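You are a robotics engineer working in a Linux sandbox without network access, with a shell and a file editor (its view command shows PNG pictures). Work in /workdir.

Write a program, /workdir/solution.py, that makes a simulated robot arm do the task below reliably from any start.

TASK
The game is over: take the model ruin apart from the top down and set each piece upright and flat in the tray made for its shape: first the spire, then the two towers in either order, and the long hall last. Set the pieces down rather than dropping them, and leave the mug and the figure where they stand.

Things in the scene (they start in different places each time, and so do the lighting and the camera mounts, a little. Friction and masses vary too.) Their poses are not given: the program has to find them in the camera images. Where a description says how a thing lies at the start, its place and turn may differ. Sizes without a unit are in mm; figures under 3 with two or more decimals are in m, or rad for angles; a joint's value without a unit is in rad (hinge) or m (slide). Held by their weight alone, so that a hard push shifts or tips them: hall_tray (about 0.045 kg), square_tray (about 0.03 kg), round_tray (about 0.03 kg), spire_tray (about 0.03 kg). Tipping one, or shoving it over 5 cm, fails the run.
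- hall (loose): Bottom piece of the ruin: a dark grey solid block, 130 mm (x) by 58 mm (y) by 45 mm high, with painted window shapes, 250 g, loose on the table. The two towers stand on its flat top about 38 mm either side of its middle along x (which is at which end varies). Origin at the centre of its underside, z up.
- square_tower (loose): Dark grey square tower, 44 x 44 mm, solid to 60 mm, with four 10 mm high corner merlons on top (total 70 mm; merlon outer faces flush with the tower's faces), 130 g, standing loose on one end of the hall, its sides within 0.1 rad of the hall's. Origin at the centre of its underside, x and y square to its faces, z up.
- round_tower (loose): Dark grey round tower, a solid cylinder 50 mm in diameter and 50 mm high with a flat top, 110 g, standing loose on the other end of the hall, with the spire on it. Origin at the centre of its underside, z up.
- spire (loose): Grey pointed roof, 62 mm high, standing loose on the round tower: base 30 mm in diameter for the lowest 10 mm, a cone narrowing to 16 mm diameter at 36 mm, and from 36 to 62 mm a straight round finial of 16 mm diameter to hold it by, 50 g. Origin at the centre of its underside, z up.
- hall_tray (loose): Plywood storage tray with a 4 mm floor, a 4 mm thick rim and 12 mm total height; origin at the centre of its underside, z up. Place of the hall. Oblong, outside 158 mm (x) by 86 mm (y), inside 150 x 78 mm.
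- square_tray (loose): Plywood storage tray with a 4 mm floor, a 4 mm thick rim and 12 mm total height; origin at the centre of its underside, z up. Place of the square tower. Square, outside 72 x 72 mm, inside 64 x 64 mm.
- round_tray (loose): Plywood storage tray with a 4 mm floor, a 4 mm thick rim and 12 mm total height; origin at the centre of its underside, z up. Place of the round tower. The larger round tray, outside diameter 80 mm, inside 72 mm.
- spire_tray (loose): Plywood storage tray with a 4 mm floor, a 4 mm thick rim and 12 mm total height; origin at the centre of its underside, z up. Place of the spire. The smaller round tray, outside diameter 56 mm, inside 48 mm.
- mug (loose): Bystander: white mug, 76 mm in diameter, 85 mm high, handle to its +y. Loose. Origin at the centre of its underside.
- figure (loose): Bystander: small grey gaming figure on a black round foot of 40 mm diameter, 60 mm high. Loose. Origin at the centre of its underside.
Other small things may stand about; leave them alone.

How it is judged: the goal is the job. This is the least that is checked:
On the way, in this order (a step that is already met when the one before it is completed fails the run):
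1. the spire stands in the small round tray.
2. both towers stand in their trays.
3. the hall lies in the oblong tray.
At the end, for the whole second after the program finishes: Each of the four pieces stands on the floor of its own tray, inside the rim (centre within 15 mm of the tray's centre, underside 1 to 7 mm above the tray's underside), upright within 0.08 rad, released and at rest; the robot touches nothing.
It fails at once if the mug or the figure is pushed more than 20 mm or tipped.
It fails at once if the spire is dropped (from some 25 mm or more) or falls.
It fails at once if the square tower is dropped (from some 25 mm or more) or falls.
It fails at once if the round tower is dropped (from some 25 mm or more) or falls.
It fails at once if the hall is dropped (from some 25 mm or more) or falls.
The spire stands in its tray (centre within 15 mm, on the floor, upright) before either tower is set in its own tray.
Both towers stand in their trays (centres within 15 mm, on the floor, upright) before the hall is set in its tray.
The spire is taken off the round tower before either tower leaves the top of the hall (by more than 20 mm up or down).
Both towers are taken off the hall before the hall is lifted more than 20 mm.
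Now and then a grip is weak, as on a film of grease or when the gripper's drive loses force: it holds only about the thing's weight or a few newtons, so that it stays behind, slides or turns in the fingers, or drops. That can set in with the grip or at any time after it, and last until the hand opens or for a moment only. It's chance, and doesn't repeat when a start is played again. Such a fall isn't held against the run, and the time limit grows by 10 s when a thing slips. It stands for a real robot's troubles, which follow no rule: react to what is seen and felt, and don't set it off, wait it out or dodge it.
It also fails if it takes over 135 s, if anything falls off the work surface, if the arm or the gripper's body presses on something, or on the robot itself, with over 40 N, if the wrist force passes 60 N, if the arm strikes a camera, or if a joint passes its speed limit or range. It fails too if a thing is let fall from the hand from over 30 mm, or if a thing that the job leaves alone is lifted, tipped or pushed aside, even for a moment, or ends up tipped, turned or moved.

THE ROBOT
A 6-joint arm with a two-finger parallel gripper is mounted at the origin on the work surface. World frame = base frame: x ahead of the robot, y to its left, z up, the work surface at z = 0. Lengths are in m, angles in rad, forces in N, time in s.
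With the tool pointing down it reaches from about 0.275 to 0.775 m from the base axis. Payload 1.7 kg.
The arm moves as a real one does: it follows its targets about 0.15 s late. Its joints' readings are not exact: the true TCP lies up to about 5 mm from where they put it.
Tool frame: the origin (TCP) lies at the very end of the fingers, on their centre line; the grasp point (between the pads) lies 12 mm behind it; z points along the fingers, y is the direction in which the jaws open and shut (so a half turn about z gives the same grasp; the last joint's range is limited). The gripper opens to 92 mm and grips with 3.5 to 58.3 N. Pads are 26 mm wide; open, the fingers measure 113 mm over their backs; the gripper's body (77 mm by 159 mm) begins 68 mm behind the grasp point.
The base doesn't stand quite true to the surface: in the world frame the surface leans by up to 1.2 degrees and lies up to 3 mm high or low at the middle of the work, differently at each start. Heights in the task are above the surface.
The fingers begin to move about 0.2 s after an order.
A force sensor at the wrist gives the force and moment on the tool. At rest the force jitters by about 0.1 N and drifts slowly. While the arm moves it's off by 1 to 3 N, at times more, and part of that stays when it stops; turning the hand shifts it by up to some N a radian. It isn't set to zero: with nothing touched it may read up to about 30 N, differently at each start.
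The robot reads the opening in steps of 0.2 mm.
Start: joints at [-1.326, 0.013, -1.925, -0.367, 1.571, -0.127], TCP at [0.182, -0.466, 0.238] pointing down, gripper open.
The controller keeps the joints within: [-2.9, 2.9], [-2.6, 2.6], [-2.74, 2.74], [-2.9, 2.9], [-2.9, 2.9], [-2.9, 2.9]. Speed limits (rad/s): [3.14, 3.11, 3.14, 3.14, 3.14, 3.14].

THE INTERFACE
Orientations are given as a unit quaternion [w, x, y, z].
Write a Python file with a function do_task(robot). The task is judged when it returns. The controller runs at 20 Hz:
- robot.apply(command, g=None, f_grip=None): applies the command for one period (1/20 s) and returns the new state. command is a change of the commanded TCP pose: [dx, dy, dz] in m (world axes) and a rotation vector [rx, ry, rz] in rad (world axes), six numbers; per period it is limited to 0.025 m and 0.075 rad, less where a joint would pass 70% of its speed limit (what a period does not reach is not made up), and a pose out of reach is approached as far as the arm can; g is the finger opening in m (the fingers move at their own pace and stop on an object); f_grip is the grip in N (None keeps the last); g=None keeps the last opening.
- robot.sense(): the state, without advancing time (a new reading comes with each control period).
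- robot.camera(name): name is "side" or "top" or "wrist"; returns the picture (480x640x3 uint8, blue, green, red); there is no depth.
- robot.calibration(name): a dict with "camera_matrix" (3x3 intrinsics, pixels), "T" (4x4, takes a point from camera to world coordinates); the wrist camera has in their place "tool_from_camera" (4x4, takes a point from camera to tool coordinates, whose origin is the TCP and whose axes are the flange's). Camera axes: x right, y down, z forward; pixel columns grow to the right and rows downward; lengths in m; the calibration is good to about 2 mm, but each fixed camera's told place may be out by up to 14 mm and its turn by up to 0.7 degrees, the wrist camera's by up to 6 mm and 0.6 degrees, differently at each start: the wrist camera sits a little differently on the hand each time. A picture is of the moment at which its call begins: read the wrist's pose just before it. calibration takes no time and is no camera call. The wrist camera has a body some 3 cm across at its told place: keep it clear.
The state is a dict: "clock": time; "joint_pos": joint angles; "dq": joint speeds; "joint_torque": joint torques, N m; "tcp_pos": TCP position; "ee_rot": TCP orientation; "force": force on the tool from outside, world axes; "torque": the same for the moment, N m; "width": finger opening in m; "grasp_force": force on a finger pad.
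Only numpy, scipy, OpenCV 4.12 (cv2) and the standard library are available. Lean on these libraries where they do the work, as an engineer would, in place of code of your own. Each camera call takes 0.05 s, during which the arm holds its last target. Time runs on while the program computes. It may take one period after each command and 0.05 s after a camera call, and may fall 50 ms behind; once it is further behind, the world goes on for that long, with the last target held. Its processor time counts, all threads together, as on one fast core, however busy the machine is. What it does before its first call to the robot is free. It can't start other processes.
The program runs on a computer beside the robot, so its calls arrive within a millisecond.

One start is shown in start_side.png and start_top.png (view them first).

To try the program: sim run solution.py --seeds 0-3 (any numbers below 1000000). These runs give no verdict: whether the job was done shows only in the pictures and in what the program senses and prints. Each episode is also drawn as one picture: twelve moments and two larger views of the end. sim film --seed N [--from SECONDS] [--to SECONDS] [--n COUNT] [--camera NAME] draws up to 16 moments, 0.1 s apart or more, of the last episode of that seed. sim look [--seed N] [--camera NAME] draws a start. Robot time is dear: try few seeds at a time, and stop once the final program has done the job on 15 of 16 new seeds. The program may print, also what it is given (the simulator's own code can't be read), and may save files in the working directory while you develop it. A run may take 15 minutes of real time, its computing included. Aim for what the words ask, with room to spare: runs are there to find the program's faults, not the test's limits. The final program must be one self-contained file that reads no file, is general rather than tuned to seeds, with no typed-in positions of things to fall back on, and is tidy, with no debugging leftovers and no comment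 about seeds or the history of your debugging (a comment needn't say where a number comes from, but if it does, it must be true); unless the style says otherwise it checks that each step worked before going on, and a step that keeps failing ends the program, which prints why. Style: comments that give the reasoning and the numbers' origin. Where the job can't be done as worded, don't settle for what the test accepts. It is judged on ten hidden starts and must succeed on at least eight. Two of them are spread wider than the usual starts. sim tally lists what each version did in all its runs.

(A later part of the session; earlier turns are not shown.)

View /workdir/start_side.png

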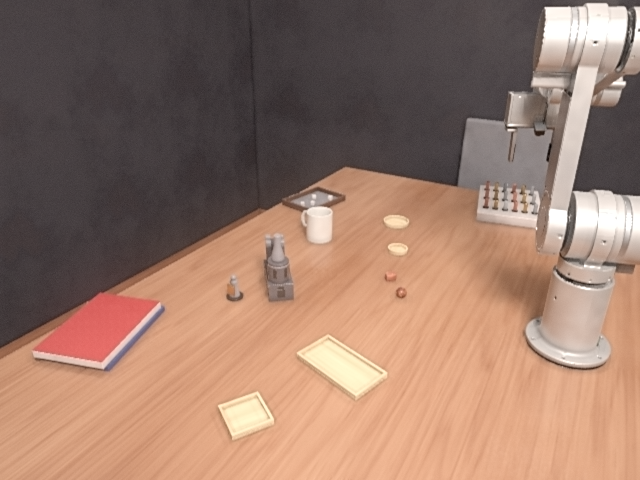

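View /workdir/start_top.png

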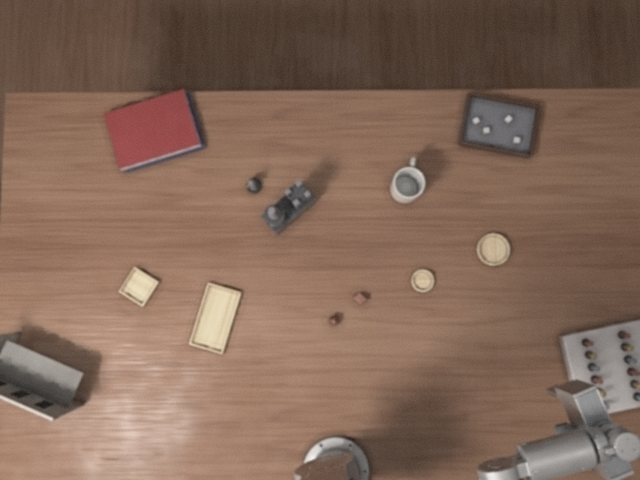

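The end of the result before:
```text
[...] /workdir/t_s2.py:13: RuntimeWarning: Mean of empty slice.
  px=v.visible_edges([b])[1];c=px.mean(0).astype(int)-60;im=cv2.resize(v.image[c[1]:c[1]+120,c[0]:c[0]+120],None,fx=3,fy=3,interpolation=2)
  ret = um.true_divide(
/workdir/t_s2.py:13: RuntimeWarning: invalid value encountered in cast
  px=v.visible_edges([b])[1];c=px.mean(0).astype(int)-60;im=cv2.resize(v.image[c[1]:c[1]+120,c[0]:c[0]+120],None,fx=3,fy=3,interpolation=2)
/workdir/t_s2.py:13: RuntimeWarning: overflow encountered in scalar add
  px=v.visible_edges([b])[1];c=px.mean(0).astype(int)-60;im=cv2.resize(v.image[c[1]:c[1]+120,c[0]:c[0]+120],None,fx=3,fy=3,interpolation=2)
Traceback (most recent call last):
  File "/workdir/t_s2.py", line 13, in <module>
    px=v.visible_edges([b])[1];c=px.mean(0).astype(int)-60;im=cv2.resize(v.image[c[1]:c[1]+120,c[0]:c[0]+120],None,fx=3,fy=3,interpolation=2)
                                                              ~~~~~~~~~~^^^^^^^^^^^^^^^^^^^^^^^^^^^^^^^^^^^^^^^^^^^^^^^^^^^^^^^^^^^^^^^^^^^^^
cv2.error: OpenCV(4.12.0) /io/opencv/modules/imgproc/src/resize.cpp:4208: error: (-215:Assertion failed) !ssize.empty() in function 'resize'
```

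```bash
cd /workdir; rm s2.py; mv d/run* old; echo '{"spire":[0.9,100,1.0]}' > inject.json; sim run inj.py --seeds 205; echo '{"square":[0,0.026,0],"round":[0,0.028,0],"hall":[0,0.03,0]}' > inject.json; sim run inj.py --seeds 202
```

```bash
cd /workdir; sed -n 1,330p src/f_job.py
```

```bash
cd /workdir; sed -n '331,$p' src/f_job.py
```

```text
seed 205: ran (116.47 s, 2.52 s of it while the program computed)
  peaks (forces smoothed over 0.04 s; joint_speed as a share of its limit): {'wrist_N': 15.29, 'joint_speed': 0.33}
  printed:
    INJECTED spire 26.3917
     26.4 s: the spire is leaving the fingers
     26.8 s: the spire fell out
     33.9 s: found the spire, tilted by 1.71 rad
        spire False [  2.4 263.   22.2]
        spire False [ 17.8 148.1  21.9]
        spire False [ 21.1 105.7   5.8]
        spire True [0.1 0.1 8.7]
     68.7 s: the spire stands in its tray
        square True [-0.1 -0.7  2.3]
     84.0 s: the square tower stands in its tray
        round True [ 0.4 -0.   4.7]
    101.4 s: the round tower stands in its tray
        hall True [-1.6 -1.8  5.7]
    114.7 s: the hall stands in its tray
    log d/run_41809032.pk
seed 205 drawn, picture: /workdir/pics/film_34_205.png
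1 run
seed 202: ran (48.07 s, 1.92 s of it while the program computed)
  peaks (forces smoothed over 0.04 s; joint_speed as a share of its limit): {'wrist_N': 30.14, 'joint_speed': 0.43}
  printed:
        spire True [-0.5  0.2  9.4]
     25.3 s: the spire stands in its tray
    INJECTED rim square
     35.4 s: the square tower is leaving the fingers
     35.8 s: the square tower fell out
     42.4 s: found the square tower, tilted by 0.25 rad
        square False [ -6.8 -21.    8.6]
     46.7 s: giving up: the hand ran into something
    log d/run_42398264.pk
seed 202 drawn, picture: /workdir/pics/film_35_202.png
1 run
```

```text


# ---------------------------------------------------------------- the job

@dataclass(frozen=True)
class Piece:
    title: str
    width: float        # between the pads
    height: float
    grip_height: float  # of the fingertips over its underside
    force: float
    symmetry: float     # the least turn about its axis that changes nothing; 0 if it is round
    discs: tuple        # centres along its x axis of discs that cover it and the fingers
    radius: float       # of those discs
    fallen: tuple = ()  # on its side: its tilt, the height on its axis to grip, the tips' reach past the axis


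# The pads take all but the foot of the spire's finial. The others are gripped deep, for a long
# hold, yet high enough that the gripper's body (80 mm over the tips) clears the 85 mm mug.
# The grips are over ten times the weights. The square tower goes before the round one because
# it is the taller: that leaves more room under the gripper's body. A fallen spire rests on the
# edge of its base and the tip of its finial, which droops by 7 mm in 52.
PIECES = {
    "spire": Piece("spire", 0.016, 0.062, 0.039, 20.0, 0, (0,), 0.023, (np.pi / 2 + 7 / 52, 0.047, 0.007)),
    "square": Piece("square tower", 0.044, 0.070, 0.022, 25.0, np.pi / 2, (0,), 0.035, (np.pi / 2, 0.032, 0.010)),
    "round": Piece("round tower", 0.050, 0.050, 0.018, 25.0, 0, (0,), 0.038, (np.pi / 2, 0.025, 0.010)),
    "hall": Piece("hall", 0.058, 0.045, 0.017, 35.0, np.pi, (-0.036, 0, 0.036), 0.042),
}
ON_RUIN = {"hall": (0, 0, 0), "square": (-0.038, 0, 0.045), "round": (0.038, 0, 0.045), "spire": (0.038, 0, 0.095)}

SURVEY_HEIGHT = 0.195   # of the fingertips; the spire ends at 157 mm
CLUTTER_HEIGHT = 0.10   # assumed for every thing that is not measured; the mug is 85 mm
CARRY_HEIGHT = 0.026    # of a piece's underside: over the rims, yet low enough to land upright if lost
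HEADROOM = 0.014        # over anything taller
MARGIN = 0.012          # sideways: map error and the arm's lag on curves
FINGER_GAP = 0.008      # either side of a piece; the fits are good to 2 mm
EMPTY_WIDTH = 0.005     # fingers closer than this hold nothing
ATTEMPTS = 7            # per piece; raising a fallen one takes up to two of them


class Slip(Exception):
    """The piece is not, or no longer, held as it was."""


def resting_attitudes(piece):
    """Turns in which a dropped piece may come to rest: standing, leaning on a rim, or on its side."""
    leans = [pose()]
    if piece.fallen:  # the small pieces; the hall is too broad to lean far or to fall over
        # A rim of 8 to 12 mm under one side of a tower, or of the narrower spire.
        tilts = (0.25,) if piece.symmetry else (0.25, 0.5)
        leans += [pose(rotvec=tilt * heading(angle)) for tilt in tilts for angle in np.arange(12) * np.pi / 6]
        for yaw in np.arange(24) * np.pi / 12:
            yield pose(rotvec=yaw * UP) @ pose(rotvec=(0, piece.fallen[0], 0))
    for lean, yaw in product(leans, np.arange(0, max(piece.symmetry - 0.01, 0.01), np.pi / 12)):
        yield lean @ pose(rotvec=yaw * UP)


def top_end_first(view, tower):
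    """The fallen round tower's pose with the ends told apart. Their shape is the same, but the
    wrist pictures show a pale band 3 mm wide painted round it, 43.5 mm over its foot."""
    def band_contrast(body):
        def brightness(z):
            ring = circle(0.025, z)[:, :3]
            upper = transform(body.T, ring[ring[:, :2] @ body.T[2, :2] > 0.017])
            return cv2.remap(view.channels, view.project(upper)[None].astype(np.float32), None, cv2.INTER_LINEAR)[0, :, 0]

        return max(np.median(brightness(z) - np.maximum(brightness(z - 0.003), brightness(z + 0.003)))
                   for z in (0.0425, 0.0435, 0.0445))

    return max(tower, replace(tower, T=tower.T @ pose(0.050 * UP, (np.pi, 0, 0))), key=band_contrast)


class Job:
    def __init__(self, robot):
        self.robot, self.arm = robot, Arm(robot)
        wrist = robot.calibration("wrist")
        self.K, self.mount = wrist["camera_matrix"], wrist["tool_from_camera"]
        self.trays, self.pieces = {}, {}
        self.levels = []  # measured points of the surface: x, y, z and the error of z
        self.top = self.clutter = self.ruin_view = None
        self.held = self.gripped_as = None  # the piece in the tool frame: now, and when gripped
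        self.periods = 0
        self.parked = self.arm.tool  # out of the top camera's way

    @property
    def travel_height(self):
        """For the empty hand: 35 mm over the tallest thing."""
        if self.clutter is None:
            return SURVEY_HEIGHT
        return max(CLUTTER_HEIGHT + 0.01, *map(highest, self.pieces.values())) + 0.035

    def report(self, text):
        print(f"{self.arm.state['clock']:5.1f} s: {text}")

    # ---- seeing

    def look(self, tool=None):
        """A wrist picture, in the world frame or with the tool put at a given pose."""
        self.arm.state = self.robot.sense()
        tool = self.arm.tool if tool is None else tool
        return View(self.robot.camera("wrist"), self.K, tool @ self.mount, hand_bodies(tool, self.arm.width, BODY_IN_SIGHT))

    def surface(self, point):
        """The table's height: a plane through the measured levels, drawn towards what the task
        says of it (3 mm off and 1.2 degrees at most, taken as two standard deviations or so)."""
        x, y, z, error = np.array(self.levels).reshape(-1, 4).T
        rows = np.vstack([np.column_stack([1 + 0 * x, x - 0.5, y]) / error[:, None], np.diag([1 / 0.003, 100, 100])])
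        plane = np.linalg.lstsq(rows, np.r_[z / error, 0, 0, 0], rcond=None)[0]
        return plane[0] + plane[1] * (point[0] - 0.5) + plane[2] * point[1]

    def others(self, name):
        return [body for other, body in self.pieces.items() if other != name]

    def refit(self, name, views, height_sigma=0.0):
        """Refine the pose of a piece at rest. Returns the share of its edges found."""
        body = self.pieces[name]
        sigma = (0.004, 0.004, height_sigma, 0, 0, 0.1 if PIECES[name].symmetry or is_fallen(body) else 0)

        def attempt(shift, reaches):
            guess = replace(body, T=nudged(body.T, shift))
            return fit(views, [guess], sigma, self.others(name), reaches), guess.T

        results = [attempt((0, 0, 0), (6, 4, 3, 2))]
        if results[0][0] < 0.7:  # grey on grey, a fit can catch on a shadow: start again from all round
            results += [attempt(0.004 * heading(angle), (3, 3, 2)) for angle in np.arange(6) * np.pi / 3]
        support, body.T = max(results, key=lambda result: result[0])
        return support

    def view_from_above(self, xy, yaw=None, ahead=0.03):
        """Look down at a place, with it a little ahead of the fingers so that they hide nothing."""
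        yaw = azimuth(xy) if yaw is None else yaw
        self.travel(pointing_down(np.r_[xy, SURVEY_HEIGHT] - ahead * heading(yaw), yaw))
        return self.look()

    def survey(self):
        """Find everything roughly from the top camera, then exactly from the wrist."""
        told = self.robot.calibration("top")
        top = View(self.robot.camera("top"), told["camera_matrix"], told["T"])
        trays = [("tray", *site) for site in tray_sites(top)]
        ruins = [("ruin", *site) for site in ruin_sites(top)]
        # One sweep over the likeliest sites; the spare ones are visited only if something is missing.
        tour = sorted(trays[:4] + ruins[:1], key=lambda site: azimuth(site[1])) + trays[4:] + ruins[1:]
        first_picture, top_pixels = self.robot.camera("wrist"), {}
        for count, (kind, xy, turn) in enumerate(tour):
            if self.pieces if kind == "ruin" else len(self.trays) == len(PIECES):
                continue
            if kind == "ruin":  # seen across the hall and aslant, the spire stands out against the table
                view = self.view_from_above(xy, azimuth(xy) + wrap(turn + np.pi / 2 - azimuth(xy), np.pi), 0.01)
            else:
                view = self.view_from_above(xy)
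            if count == 0:  # two pictures, in case something dark lies behind a pad in one
                self.mount = measure_mount([first_picture, view.image], self.K, self.mount, self.arm.width)
                view = self.look()
            if kind == "ruin":
                self.find_ruin(view, xy, turn)
            elif name := self.find_tray(view, xy, turn):
                top_pixels[name] = top.project(np.r_[xy, 0.01])
        if not self.pieces:
            raise Failure("found no ruin")
        if missing := [PIECES[name].title for name in PIECES if name not in self.trays]:
            raise Failure(f"found no tray for the {', '.join(missing)}")
        self.top = corrected(top, [self.trays[name].T[:3, 3] + 0.01 * UP for name in top_pixels], [*top_pixels.values()])
        self.clutter = clutter_map(self.top, [*self.trays.values(), *self.pieces.values()])

    def find_tray(self, view, xy, yaws):
        """See which tray, if any, is at a site."""
        guesses = {name: Body(TRAY_SHAPES[name], pose((*xy, self.surface(xy)), yaws[name] * UP))
                   for name in TRAY_SHAPES}
        name = max(guesses, key=lambda name: view.slide([guesses[name]], 45))  # 45 mm: the top camera's error, and more
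        tray = guesses[name]
        support = fit([view], [tray], (0.005, 0.005, 0.008, 0, 0, 0.1 if PIECES[name].symmetry else 0),
                      reaches=(4, 3, 2, 2))
        if support < 0.55 or name in self.trays:
            return None
        self.trays[name] = tray
        # Height comes from apparent size, so it is the surer the larger the tray.
        self.levels.append((*tray.T[:3, 3], 0.0002 / TRAY_SIZES[name][0]))
        return name

    def find_ruin(self, view, xy, yaw):
        """Fit the whole ruin: either way round, and at turns near the top camera's guess."""
        def stack(turn):
            base = pose((*xy, self.surface(xy)), (yaw + turn) * UP)
            return {name: Body(SHAPES[name], base @ pose(offset)) for name, offset in ON_RUIN.items()}

        guesses = [stack(turn + flip) for turn in np.arange(-3, 4) * 0.11 for flip in (0, np.pi)]
        self.pieces = max(guesses, key=lambda guess: view.slide(list(guess.values()), 50))
        if self.fit_ruin([view]) > 0.45:
            self.ruin_view = view
        else:
            self.pieces = {}

    def fit_ruin(self, views):
        """All pieces share one height, but each has its own place. Returns the share of edges found."""
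        for _ in range(2):
            fit(views, list(self.pieces.values()), (0.005, 0.005, 0.006, 0, 0, 0.1))
            support = np.mean([self.refit(name, views) for name in self.pieces])
        return support

    def locate(self, name, mishap):
        """Draw the hand back and see where a piece now is. After a mishap the expected pose is
        only a guess, so it takes a better fit to accept it."""
        body = self.pieces[name]
        self.arm.move(nudged(self.arm.target, max(self.travel_height - self.arm.target[2, 3], 0) * UP), 0.15)
        if self.arm.width < EMPTY_WIDTH:
            self.arm.fingers(MAX_OPENING)
        view, expected = self.look(), centre_of(body)
        if self.refit(name, [view], 0.001) < (0.7 if mishap else 0.55):
            self.arm.fingers(MAX_OPENING)
            view = self.search(name, expected[:2]) or self.search(name, self.spot_from_top(name))
            if not view:
                raise Failure(f"the {PIECES[name].title} is lost, or lies in a way that cannot be made out")
        self.refit_tray(name, view)

    def search(self, name, xy):
        """Look for a dropped piece near a place, then again from another side, which shows how it
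        leans. Returns the last picture, or None if the piece is not there."""
        views = []
        for turn, ahead in ((0, 0.03), (1.2, 0)):
            if not 0.33 < np.hypot(*xy) < 0.78:  # the arm's reach at table height
                return None
            views.append(self.view_from_above(xy, azimuth(xy) + turn, ahead))
            body, support, agreement = self.best_resting_pose(name, views, xy)
            xy = centre_of(body)[:2]
        if support < 0.5 or agreement < 0.3:
            return None
        self.pieces[name] = top_end_first(views[-1], body) if name == "round" and is_fallen(body) else body
        self.report(f"found the {PIECES[name].title}, tilted by {tilt_of(body.T):.2f} rad")
        return views[-1]

    def grey_patches(self, name, view):
        """The grey patches in a wrist picture that nothing but a given piece can explain: their
        labels (-1 where the picture cannot tell), areas and centres."""
        known = grown(silhouette(view, self.others(name) + view.blinds), 4) > 0
        for z in (0.02, 0.05, 0.085):
            known |= self.clutter[cells(view.on_plane(np.dstack(np.indices(known.shape)[::-1]), z))] > 0
        known[385:] = True  # the rows of the finger carriers and the gripper's body
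        grey = (dark_grey(view.image) > 0.35) | (colour_cues(view.image)[2] < 0.3)  # lit faces are not dark
        grey = cv2.morphologyEx((grey & ~known).astype(np.uint8), cv2.MORPH_OPEN, np.ones((5, 5)))
        _, labels, stats, centres = cv2.connectedComponentsWithStats(grey)
        return np.where(known, -1, labels), np.r_[0, stats[1:, cv2.CC_STAT_AREA]], centres

    def best_resting_pose(self, name, views, xy):
        """Try every way a piece can rest, at the largest grey patches and at a given place (on top of
        another piece it makes no patch). Returns the best, the share of its edges found and how
        well it covers its patch."""
        piece, others, view = PIECES[name], self.others(name), views[-1]
        labels, areas, centres = self.grey_patches(name, view)
        places = [view.on_plane(centres[k], self.surface(xy) + 0.025)[:2] for k in np.argsort(-areas)[:2]
                  if areas[k] > 150]  # the spire covers some 700 pixels
        if all(np.linalg.norm(place - xy) > 0.015 for place in places):
            places.append(xy)

        def agreement(body):
            """Overlap over union with the patches it touches; about 0.6 where that cannot be seen."""
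            if self.clutter[cells(centre_of(body))]:
                return -1.0  # something was there from the start
            covered = labels[(silhouette(view, [body]) > 0) & (labels >= 0)]
            overlap = np.count_nonzero(covered)
            return (overlap + 120) / (len(covered) + areas[np.unique(covered)].sum() - overlap + 200)

        guesses = []
        for place in places:
            ground = self.ground(name, place)
            for T in resting_attitudes(piece):
                body = rested(Body(SHAPES[name], pose((*place, 0)) @ T @ pose(-piece.height / 2 * UP)), ground)
                guesses.append((view.slide([body], 20, others) + 0.3 * agreement(body), body))
        results = []
        for _, body in sorted(guesses, key=lambda guess: -guess[0])[:8]:
            turn = 0.15 if piece.symmetry or is_fallen(body) else 0
            # First as guessed, then free to lean, which must fit clearly better to be believed.
            for rise, lean in ((0.002, 0), (0.005, 0.15)):
                support = fit(views, [body], (0.005, 0.005, rise, lean, lean, turn), others,
                              reaches=(7, 5, 3, 2), pivot=centre_of(body))
                merit = support + 0.3 * agreement(body) - (0.06 if lean else 0)
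                results.append((merit, replace(body), support, agreement(body)))
        return max(results, key=lambda result: result[0])[1:]

    def spot_from_top(self, name):
        """With the arm out of the way, the place of the largest new grey patch on the table."""
        self.travel(self.parked)
        grey = (dark_grey(self.robot.camera("top")) > 0.5) & (grown(silhouette(self.top, self.others(name)), 4) == 0)
        grey = to_map(grey.astype(np.uint8), self.top, 0.025) & (1 - self.clutter) & IN_REACH
        density = cv2.blur(grey.astype(np.float32), (13, 13))
        return MAP_XY[np.unravel_index(np.argmax(density), MAP_SHAPE)]

    def refit_tray(self, name, view, held=()):
        """Trays are light, so look again in case one was knocked."""
        tray, others = replace(self.trays[name]), [*(self.others(name) if held else self.pieces.values()), *held]
        sigma = (0.003, 0.003, 0, 0, 0, 0.05 if PIECES[name].symmetry else 0)
        for reach in (0, 20):
            if reach:
                view.slide([tray], reach, others)
            if len(view.visible_edges([tray], others)[0]) > 25 and fit([view], [tray], sigma, others) > 0.7:
                self.trays[name] = tray
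                return

    def is_home(self, name):
        """Does the piece, as last seen, stand with its whole foot inside its tray's rim?"""
        body, inside = self.pieces[name], np.array(TRAY_SIZES[name]) / 2 - 0.004
        foot = transform(inv(self.trays[name].T) @ body.T, body.shape.corners[body.shape.corners[:, 2] == 0])
        reach = np.hypot(*foot[:, :2].T).max() if len(inside) == 1 else abs(foot[:, :2]).max(0)
        # With 2 mm to spare it cannot be resting on the rim.
        return tilt_of(body.T) < 0.06 and np.all(reach < inside - 0.002)

    # ---- keeping clear

    def height_map(self, without):
        """How high things stand over the table, in whole mm, leaving out the piece being moved."""
        heights = self.clutter * np.uint8(1000 * CLUTTER_HEIGHT)
        for tray in self.trays.values():
            heights = np.maximum(heights, footprint(tray) * np.uint8(1000 * RIM))
        for body in self.others(without):
            heights = np.maximum(heights, footprint(body) * np.uint8(1000 * (highest(body) - self.surface(body.T[:3, 3]))))
        return heights

    def ground(self, name, xy):
        """The height of what a piece would rest on at a place: another piece, a tray or the table."""
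        cell = cells(np.asarray(xy))
        return max([self.surface(xy)] + [highest(body) for body in self.others(name) if footprint(body)[cell]]
                   + [self.surface(xy) + FLOOR for tray in self.trays.values() if footprint(tray)[cell]])

    def open_spots(self, name):
        """Some roomy patches of bare table in easy reach, 60 mm or more apart, preferably near a piece."""
        room = cv2.distanceTransform((self.height_map(name) == 0).astype(np.uint8), cv2.DIST_L2, 5) * CELL
        merit = np.minimum(room, 0.11) - 0.1 * np.linalg.norm(MAP_XY - centre_of(self.pieces[name])[:2], axis=-1)
        free = (abs(np.linalg.norm(MAP_XY, axis=-1) - 0.52) < 0.10) & (MAP_XY[..., 0] > 0.3) & (room > 0.06)
        spots = []
        while free.any() and len(spots) < 10:
            xy = MAP_XY[np.unravel_index(np.argmax(np.where(free, merit, -1)), MAP_SHAPE)]
```

```text
            spots.append(np.r_[xy, self.surface(xy)])
            free &= np.linalg.norm(MAP_XY - xy, axis=-1) > 0.06
        return spots

    def travel(self, goal):
        """Take the empty hand to a pose by way of a height that clears everything."""
        def raised(T):
            return nudged(T, max(self.travel_height - T[2, 3], 0) * UP)

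        self.arm.follow([raised(self.arm.target)], 0.2)
        self.arm.follow(sweep(self.arm.target, raised(goal)), 0.4)
        self.arm.move(goal, 0.2)

    def crowding_gauge(self, name):
        """A function of a tool pose: how far things would reach up into the open hand there, in m,
        summed over its points. It is infinite for a pose that the arm cannot take."""
        heights = grown(self.height_map(name), 0.008 / CELL) / 1000
        hand = hand_points(PIECES[name].width + 2 * FINGER_GAP, self.mount)

        def crowding(tool):
            if not can_take(tool):
                return np.inf
            points = transform(tool, hand)
            under = heights[cells(points)]
            return np.maximum(under + self.surface(tool[:3, 3]) - points[:, 2], 0) @ (under > 0)

        return crowding

    def choose(self, name, grasps, goals):
        """Of some grasps (tool poses in the piece's frame) and goals (poses of the piece), the pair
        with the most room for the hand, and then with the least turning and travel."""
        crowding, start = self.crowding_gauge(name), self.pieces[name].T

        def cost(grasp, goal):
            here, there = start @ grasp, goal @ grasp
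            a, b = hand_turn(here), hand_turn(there)
            return (50 * (crowding(here) + crowding(there)) + 0.3 * (abs(a) + abs(b)) + 0.5 * abs(a - b)
                    + 3 * np.linalg.norm(there[:3, 3] - here[:3, 3]))

        best = min(product(grasps, goals), key=lambda pair: cost(*pair), default=None)
        if best is None or np.isinf(cost(*best)):
            raise Failure(f"the hand cannot get at the {PIECES[name].title}")
        return best

    def plan_carry(self, name, goal):
        """Tool poses that take the held piece to over a goal, low and round things rather than over
        them, since a piece may fall. Also says which of the poses have bare table under them."""
        piece, heights = PIECES[name], self.height_map(name)
        near, under = grown(heights, (piece.radius + MARGIN) / CELL), grown(heights, piece.radius / CELL)
        # 1 where the piece would pass over clutter, fading out 60 mm further off: handles may be unseen.
        clear_by = cv2.distanceTransform(1 - self.clutter, cv2.DIST_L2, 5) * CELL - piece.radius - MARGIN
        near_clutter = np.clip(1 - clear_by / 0.06, 0, 1) ** 4
        poses = sweep(self.arm.target, goal @ inv(self.held.T), 240)  # some 5 mm apart at most
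        discs = np.stack([(poses @ self.held.T @ (x, 0, piece.height / 2, 1))[:, :3] for x in piece.discs], axis=1)
        s = np.linspace(0, 1, len(poses))
        sideways = heading(azimuth(poses[-1, :3, 3] - poses[0, :3, 3]) + np.pi / 2)

        def detour(early, late):
            """Swerves that peak early and late in the move; both together make a wide bow."""
            return np.outer((1 - (2 * s - 1) ** 4) * (early * (1 - s) + late * s), sideways)

        def cost(shift):
            path, at = poses[:, :2, 3] + shift[:, :2], cells(discs[1:] + shift[1:, None])
            radius, tall = np.hypot(*path.T), near[at].max(1)
            # 0.36 to 0.76 m is well inside the reach at every height used.
            strays = radius.min() < min(0.36, *radius[[0, -1]]) or radius.max() > max(0.76, *radius[[0, -1]])
            # A stretch over a rim costs about 4 times one over bare table, over a bystander 40 times.
            prices = 1 + 2 * (tall > 0) + 0.1 * tall + 30 * near_clutter[at].max(1)
            return np.linalg.norm(np.diff(path, axis=0), axis=1) @ prices + 100 * strays

        shift = min((detour(*swerve) for swerve in product(np.linspace(-0.24, 0.24, 17), repeat=2)), key=cost)
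        poses[:, :3, 3] += shift
        at = cells(discs + shift[:, None])

        def along_path(points):
            return np.einsum("nij,kj->nki", poses[:, :3], np.insert(points, 3, 1, axis=1))

        # How far each pose must rise for the piece, and for the hand, to clear what is under them.
        foot = along_path(transform(self.held.T, self.held.shape.corners))[..., 2].min(1)
        hand = along_path(hand_points(piece.width, self.mount))
        rise = np.maximum(np.maximum(near[at].max(1) / 1000 + HEADROOM, CARRY_HEIGHT) - foot,
                          (grown(heights, MARGIN / CELL)[cells(hand)] / 1000 + HEADROOM - hand[..., 2]).max(1))
        needed = poses[:, 2, 3] + rise + self.surface(poses[:, :3, 3].T)
        # Climb before an obstacle and come down after it, at 45 degrees.
        run = np.r_[0, np.cumsum(np.linalg.norm(np.diff(poses[:, :2, 3], axis=0), axis=1))]
        poses[:, 2, 3] = np.max(needed - abs(run[:, None] - run), axis=1)
        return poses, under[at].max(1) == 0

    # ---- holding

    def grip(self, name, grasp):
        """Look at a piece from close by, and close the fingers on it."""
        piece, body, arm = PIECES[name], self.pieces[name], self.arm
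        arm.step(None, piece.width + 2 * FINGER_GAP)
        hover = body.T @ grasp
        hover[2, 3] = highest(body) + 0.02
        self.travel(hover)
        views = [self.look()]
        if self.ruin_view:
            # While nothing has been moved, the first look at the ruin adds parallax.
            views.append(self.ruin_view)
            self.fit_ruin(views)
            self.levels.append((*self.pieces["hall"].T[:3, 3], 0.001))
            self.ruin_view = None
        if self.refit(name, views) < 0.45:
            raise Slip("is not where it was")
        goal = body.T @ grasp
        arm.follow([nudged(goal, (hover[2, 3] - goal[2, 3]) * UP)], 0.05)
        tip_room = min(lowest(finger) for finger in hand_bodies(goal, arm.width, GRIPPER_BODY)) - lowest(body)
        if tip_room > 0.006:
            arm.move(goal, 0.08)
        elif self.feel_down(lambda T: T[2, 3] - goal[2, 3], goal[2, 3] + 0.002):  # the tips may meet the table first
            arm.move(nudged(arm.target, 0.001 * UP))
        arm.fingers(0.0, piece.force)
        self.held = Body(body.shape, inv(arm.tool) @ body.T)
        if abs(arm.width - piece.width) > 0.004:
            raise Slip(f"was not gripped: the fingers stopped at {1000 * arm.width:.0f} mm")
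        self.held.T = nudged(self.held.T, (0, -centre_of(self.held)[1], 0))  # the fingers centre it
        self.held, _ = self.measure_hold()
        self.gripped_as = self.held.T

    def in_hand(self, tool=None):
        """The held piece in the world frame."""
        return Body(self.held.shape, (self.arm.tool if tool is None else tool) @ self.held.T)

    def measure_hold(self, slides=(0,)):
        """How the piece sits in the hand, and the share of its edges found. The pads let it move
        only in their own plane. If it is not about where it was, wider searches start from some
        guesses of how far it has slid; they can go astray, so they must fit clearly better."""
        view, down = self.look(np.eye(4)), -self.arm.tool[2, :3] * (1, 0, 1)

        def attempt(slide, reaches, handicap):
            guess = replace(self.held, T=nudged(self.held.T, slide * down))
            support = fit([view], [guess], (0.002, 0.0005, 0.005, 0, 0.03, 0), reaches=reaches, pivot=GRASP_POINT)
            return guess, support - handicap

        results = [attempt(0, (3, 2), 0)]
        if results[0][1] < 0.8:
            results += [attempt(slide, (7, 3, 2), 0.1) for slide in slides]
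        return max(results, key=lambda result: result[1])

    def track(self, slides=(0,)):
        """Follow the piece in the hand. Returns whether it has moved, or is no longer seen.
        A firm grip reads within about 2 mm and 0.02 rad; such noise is not let add up."""
        seen, support = self.measure_hold(slides)
        moved = (np.linalg.norm(seen.T[:3, 3] - self.held.T[:3, 3]) > 0.0035
                 or np.linalg.norm(turn_between(self.held.T, seen.T)) > 0.06)
        if moved:
            self.held = seen
        return moved or support < 0.3

    def time_to_look(self):
        """A picture costs a control period, so one is taken after every third command."""
        self.periods += 1
        return self.periods % 3 == 0

    def fingers_closed_in(self, name):
        return self.arm.width < PIECES[name].width - 0.004

    def check_grip(self, name, look=False):
        """Feel the grip, and now and then look at it."""
        if self.fingers_closed_in(name):
            raise Slip("is leaving the fingers")
        if self.arm.state["grasp_force"] < 0.4 * PIECES[name].force:
            raise Slip(f"is held with only {self.arm.state['grasp_force']:.1f} N")
        if (self.time_to_look() or look) and self.track():
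            raise Slip("moved in the fingers")

    def feel_down(self, room, limit, watch=None):
        """Go down until the wrist feels a touch or the TCP reaches the height `limit`. `room` gives
        the gap expected under a tool pose. Returns whether there was a touch."""
        arm = self.arm
        unloaded = arm.state["force"][2]
        while arm.target[2, 3] > limit - 0.002:  # the arm trails by that much
            # The last 7 mm go at 12 mm/s: the arm's lag then carries it under 2 mm past the touch.
            speed = np.clip(6 * (room(arm.target) - 0.005), 0.012, 0.08)
            arm.step(nudged(arm.target, -speed * PERIOD * UP))
            push = arm.state["force"][2] - unloaded
            if push > (2.0 if room(arm.tool) < 0.01 else 5.0):  # the sensor errs more at speed
                arm.halt()
                return True
            unloaded += 0.1 * push
            if watch:
                watch()
        return False

    def set_down(self, name, floor):
        """Lower the held piece onto something at about this height, and let go.

        Under a weak grip the touch is not felt, as the piece slides up the pads. The hand then goes
        on to where the piece must be down even if it never slid, so it is never let go in the air.
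        """
        def watch():
            if self.arm.width < EMPTY_WIDTH:
                raise Slip("fell out")
            if self.time_to_look():
                self.track()

        def unslid_gap(tool):
            return lowest(Body(SHAPES[name], tool @ self.gripped_as)) - floor

        touched = self.feel_down(lambda tool: min(lowest(self.in_hand(tool)) - floor, unslid_gap(tool)),
                                 self.arm.target[2, 3] - unslid_gap(self.arm.target) - 0.007, watch)
        self.let_go(name)
        return touched

    def let_go(self, name):
        """Open the fingers, and note where the piece should now be resting."""
        if not self.held:
            return
        body, self.held = self.in_hand(), None
        if tilt_of(body.T) < 0.4:  # it rocks back onto its foot
            body.T = pose(body.T[:3, 3], yaw_of(body.T) * UP)
        ground = self.ground(name, centre_of(body)[:2])
        self.pieces[name] = body if abs(lowest(body) - ground) < 0.007 else rested(body, ground)
        if self.arm.width > EMPTY_WIDTH:  # empty fingers stay shut until they are clear of the fallen piece
            self.arm.fingers(min(max(self.arm.width, PIECES[name].width) + 2 * FINGER_GAP, MAX_OPENING))

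    def rescue(self, name, path, stops):
        """The grip has weakened on a path: put the piece down at the nearest of the stops (index
        on the path: height of the ground there), or on the spot if it is already coming down."""
        arm = self.arm

        def ground_below():
            return self.ground(name, centre_of(self.in_hand())[:2])

        def watch():
            if self.time_to_look():
                self.track()
            if self.fingers_closed_in(name) or lowest(self.in_hand()) < ground_below() + 0.003:
                raise Slip

        run = np.r_[0, np.cumsum(np.linalg.norm(np.diff(path[:, :3, 3], axis=0), axis=1))]
        here = np.argmin(np.linalg.norm(path[:, :3, 3] - arm.target[:3, 3], axis=1))
        stop = min(stops, key=lambda k: abs(run[k] - run[here]) + path[k, 2, 3] - stops[k])
        floor = stops[stop]
        self.track(np.arange(0, 0.035, 0.008))
        if abs(run[stop] - run[here]) > 0.003:
            sag = max(lowest(Body(SHAPES[name], arm.tool @ self.gripped_as)) - lowest(self.in_hand()), 0)
            way = path[here:stop + 1] if stop > here else path[stop:here + 1][::-1]
            try:
                watch()
                arm.follow([nudged(T, sag * UP) for T in way], 0.12, watch)
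            except Slip:
                floor = None
        arm.settle()
        if self.fingers_closed_in(name):
            arm.fingers(0.0)  # either they shut, or they still pinch a corner
        if arm.width < EMPTY_WIDTH:
            raise Slip("fell out")
        self.set_down(name, ground_below() if floor is None else floor)

    def carry(self, name, grasp, goal, tray=None):
        """Pick a piece up and put it down in a given pose. A goal in a tray moves with the tray.
        Raises Slip if it had to be put down elsewhere, or was lost."""
        self.grip(name, grasp)
        arm, origin, floor = self.arm, lowest(self.pieces[name]), lowest(Body(SHAPES[name], goal))
        path, bare = self.plan_carry(name, goal)
        stops = {k: self.surface(path[k, :3, 3]) for k in np.flatnonzero(bare)} | {0: origin, len(path) - 1: floor}

        def watch():
            self.check_grip(name)

        try:
            self.check_grip(name)
            arm.move(path[0], 0.06, watch)
            self.check_grip(name, look=True)  # did it come along?
            arm.follow(path, 0.18, watch)
            arm.settle(watch)
        except Slip as slip:
            self.report(f"the {PIECES[name].title} {slip}")
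            self.rescue(name, path, stops)
            raise Slip("was put down for a fresh grip") from slip
        if tray:
            self.refit_tray(name, self.look(), [self.in_hand()])
            goal = self.trays[name].T @ inv(tray.T) @ goal
            aim = goal @ inv(self.held.T)
            arm.follow([nudged(aim, (arm.target[2, 3] - aim[2, 3]) * UP)], 0.05)
        if self.set_down(name, floor):
            body = self.pieces[name]
            self.levels.append((*body.T[:2, 3], lowest(body) - (FLOOR if tray else 0), 0.002))

    # ---- the steps

    def take_to_tray(self, name):
        piece, tray = PIECES[name], self.trays[name]
        turns = np.arange(0, 2 * np.pi - 0.01, piece.symmetry or np.pi / 6)
        # The tray's apparent size and the table's plane each give its height to about 2 mm.
        floor = (*tray.T[:2, 3], (tray.T[2, 3] + self.surface(tray.T[:3, 3])) / 2 + FLOOR)
        grasps = [pointing_down(piece.grip_height * UP, turn) for turn in turns]
        goals = [pose(floor, (yaw_of(tray.T) + turn) * UP) for turn in turns]
        self.carry(name, *self.choose(name, grasps, goals), tray)

    def stand_up(self, name):
        """One step in raising a fallen piece. It is gripped with the hand leaning halfway towards its
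        top, and put down with the hand leaning the other way. Where the hand cannot lean so, the
        piece is first moved, still lying, to a free place and turned across the arm."""
        tilt, along, past = PIECES[name].fallen
        crowding, spots = self.crowding_gauge(name), self.open_spots(name)

        def grasps(lean):
            return [pose(along * UP, (0, -lean, 0)) @ pointing_down(-past * UP, flip) for flip in (0, np.pi)]

        def roomy_grasps(T):
            return [grasp for grasp in grasps(tilt / 2) if crowding(T @ grasp) < 0.01]

        def lying(spot, side):
            T = pose(spot, (azimuth(spot) + side) * UP) @ pose(rotvec=(0, tilt, 0)) @ pose(-along * UP)
            return rested(Body(SHAPES[name], T), spot[2]).T

        if leaning := roomy_grasps(self.pieces[name].T):
            goals = [pose(spot, turn * UP) for spot in spots for turn in np.arange(12) * np.pi / 6]
            self.carry(name, *self.choose(name, leaning, goals))
        else:
            goals = [lying(spot, side) for spot in spots for side in (-np.pi / 2, np.pi / 2)]
            self.carry(name, *self.choose(name, grasps(tilt), [goal for goal in goals if roomy_grasps(goal)]))

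    def put_away(self, name):
        """Work on a piece until it is seen standing in its tray."""
        for _ in range(ATTEMPTS):
            try:
                if is_fallen(self.pieces[name]):
                    self.stand_up(name)
                else:
                    self.take_to_tray(name)
                mishap = False
            except Slip as slip:
                self.report(f"the {PIECES[name].title} {slip}")
                self.let_go(name)
                mishap = True
            self.locate(name, mishap)
            if self.is_home(name):
                self.report(f"the {PIECES[name].title} stands in its tray")
                return
        raise Failure(f"the {PIECES[name].title} is not in its tray after {ATTEMPTS} tries")

    def run(self):
        self.survey()
        for name in PIECES:
            self.put_away(name)


def do_task(robot):
    job = Job(robot)
    try:
        job.run()
    except Failure as failure:
        job.report(f"giving up: {failure}")
```

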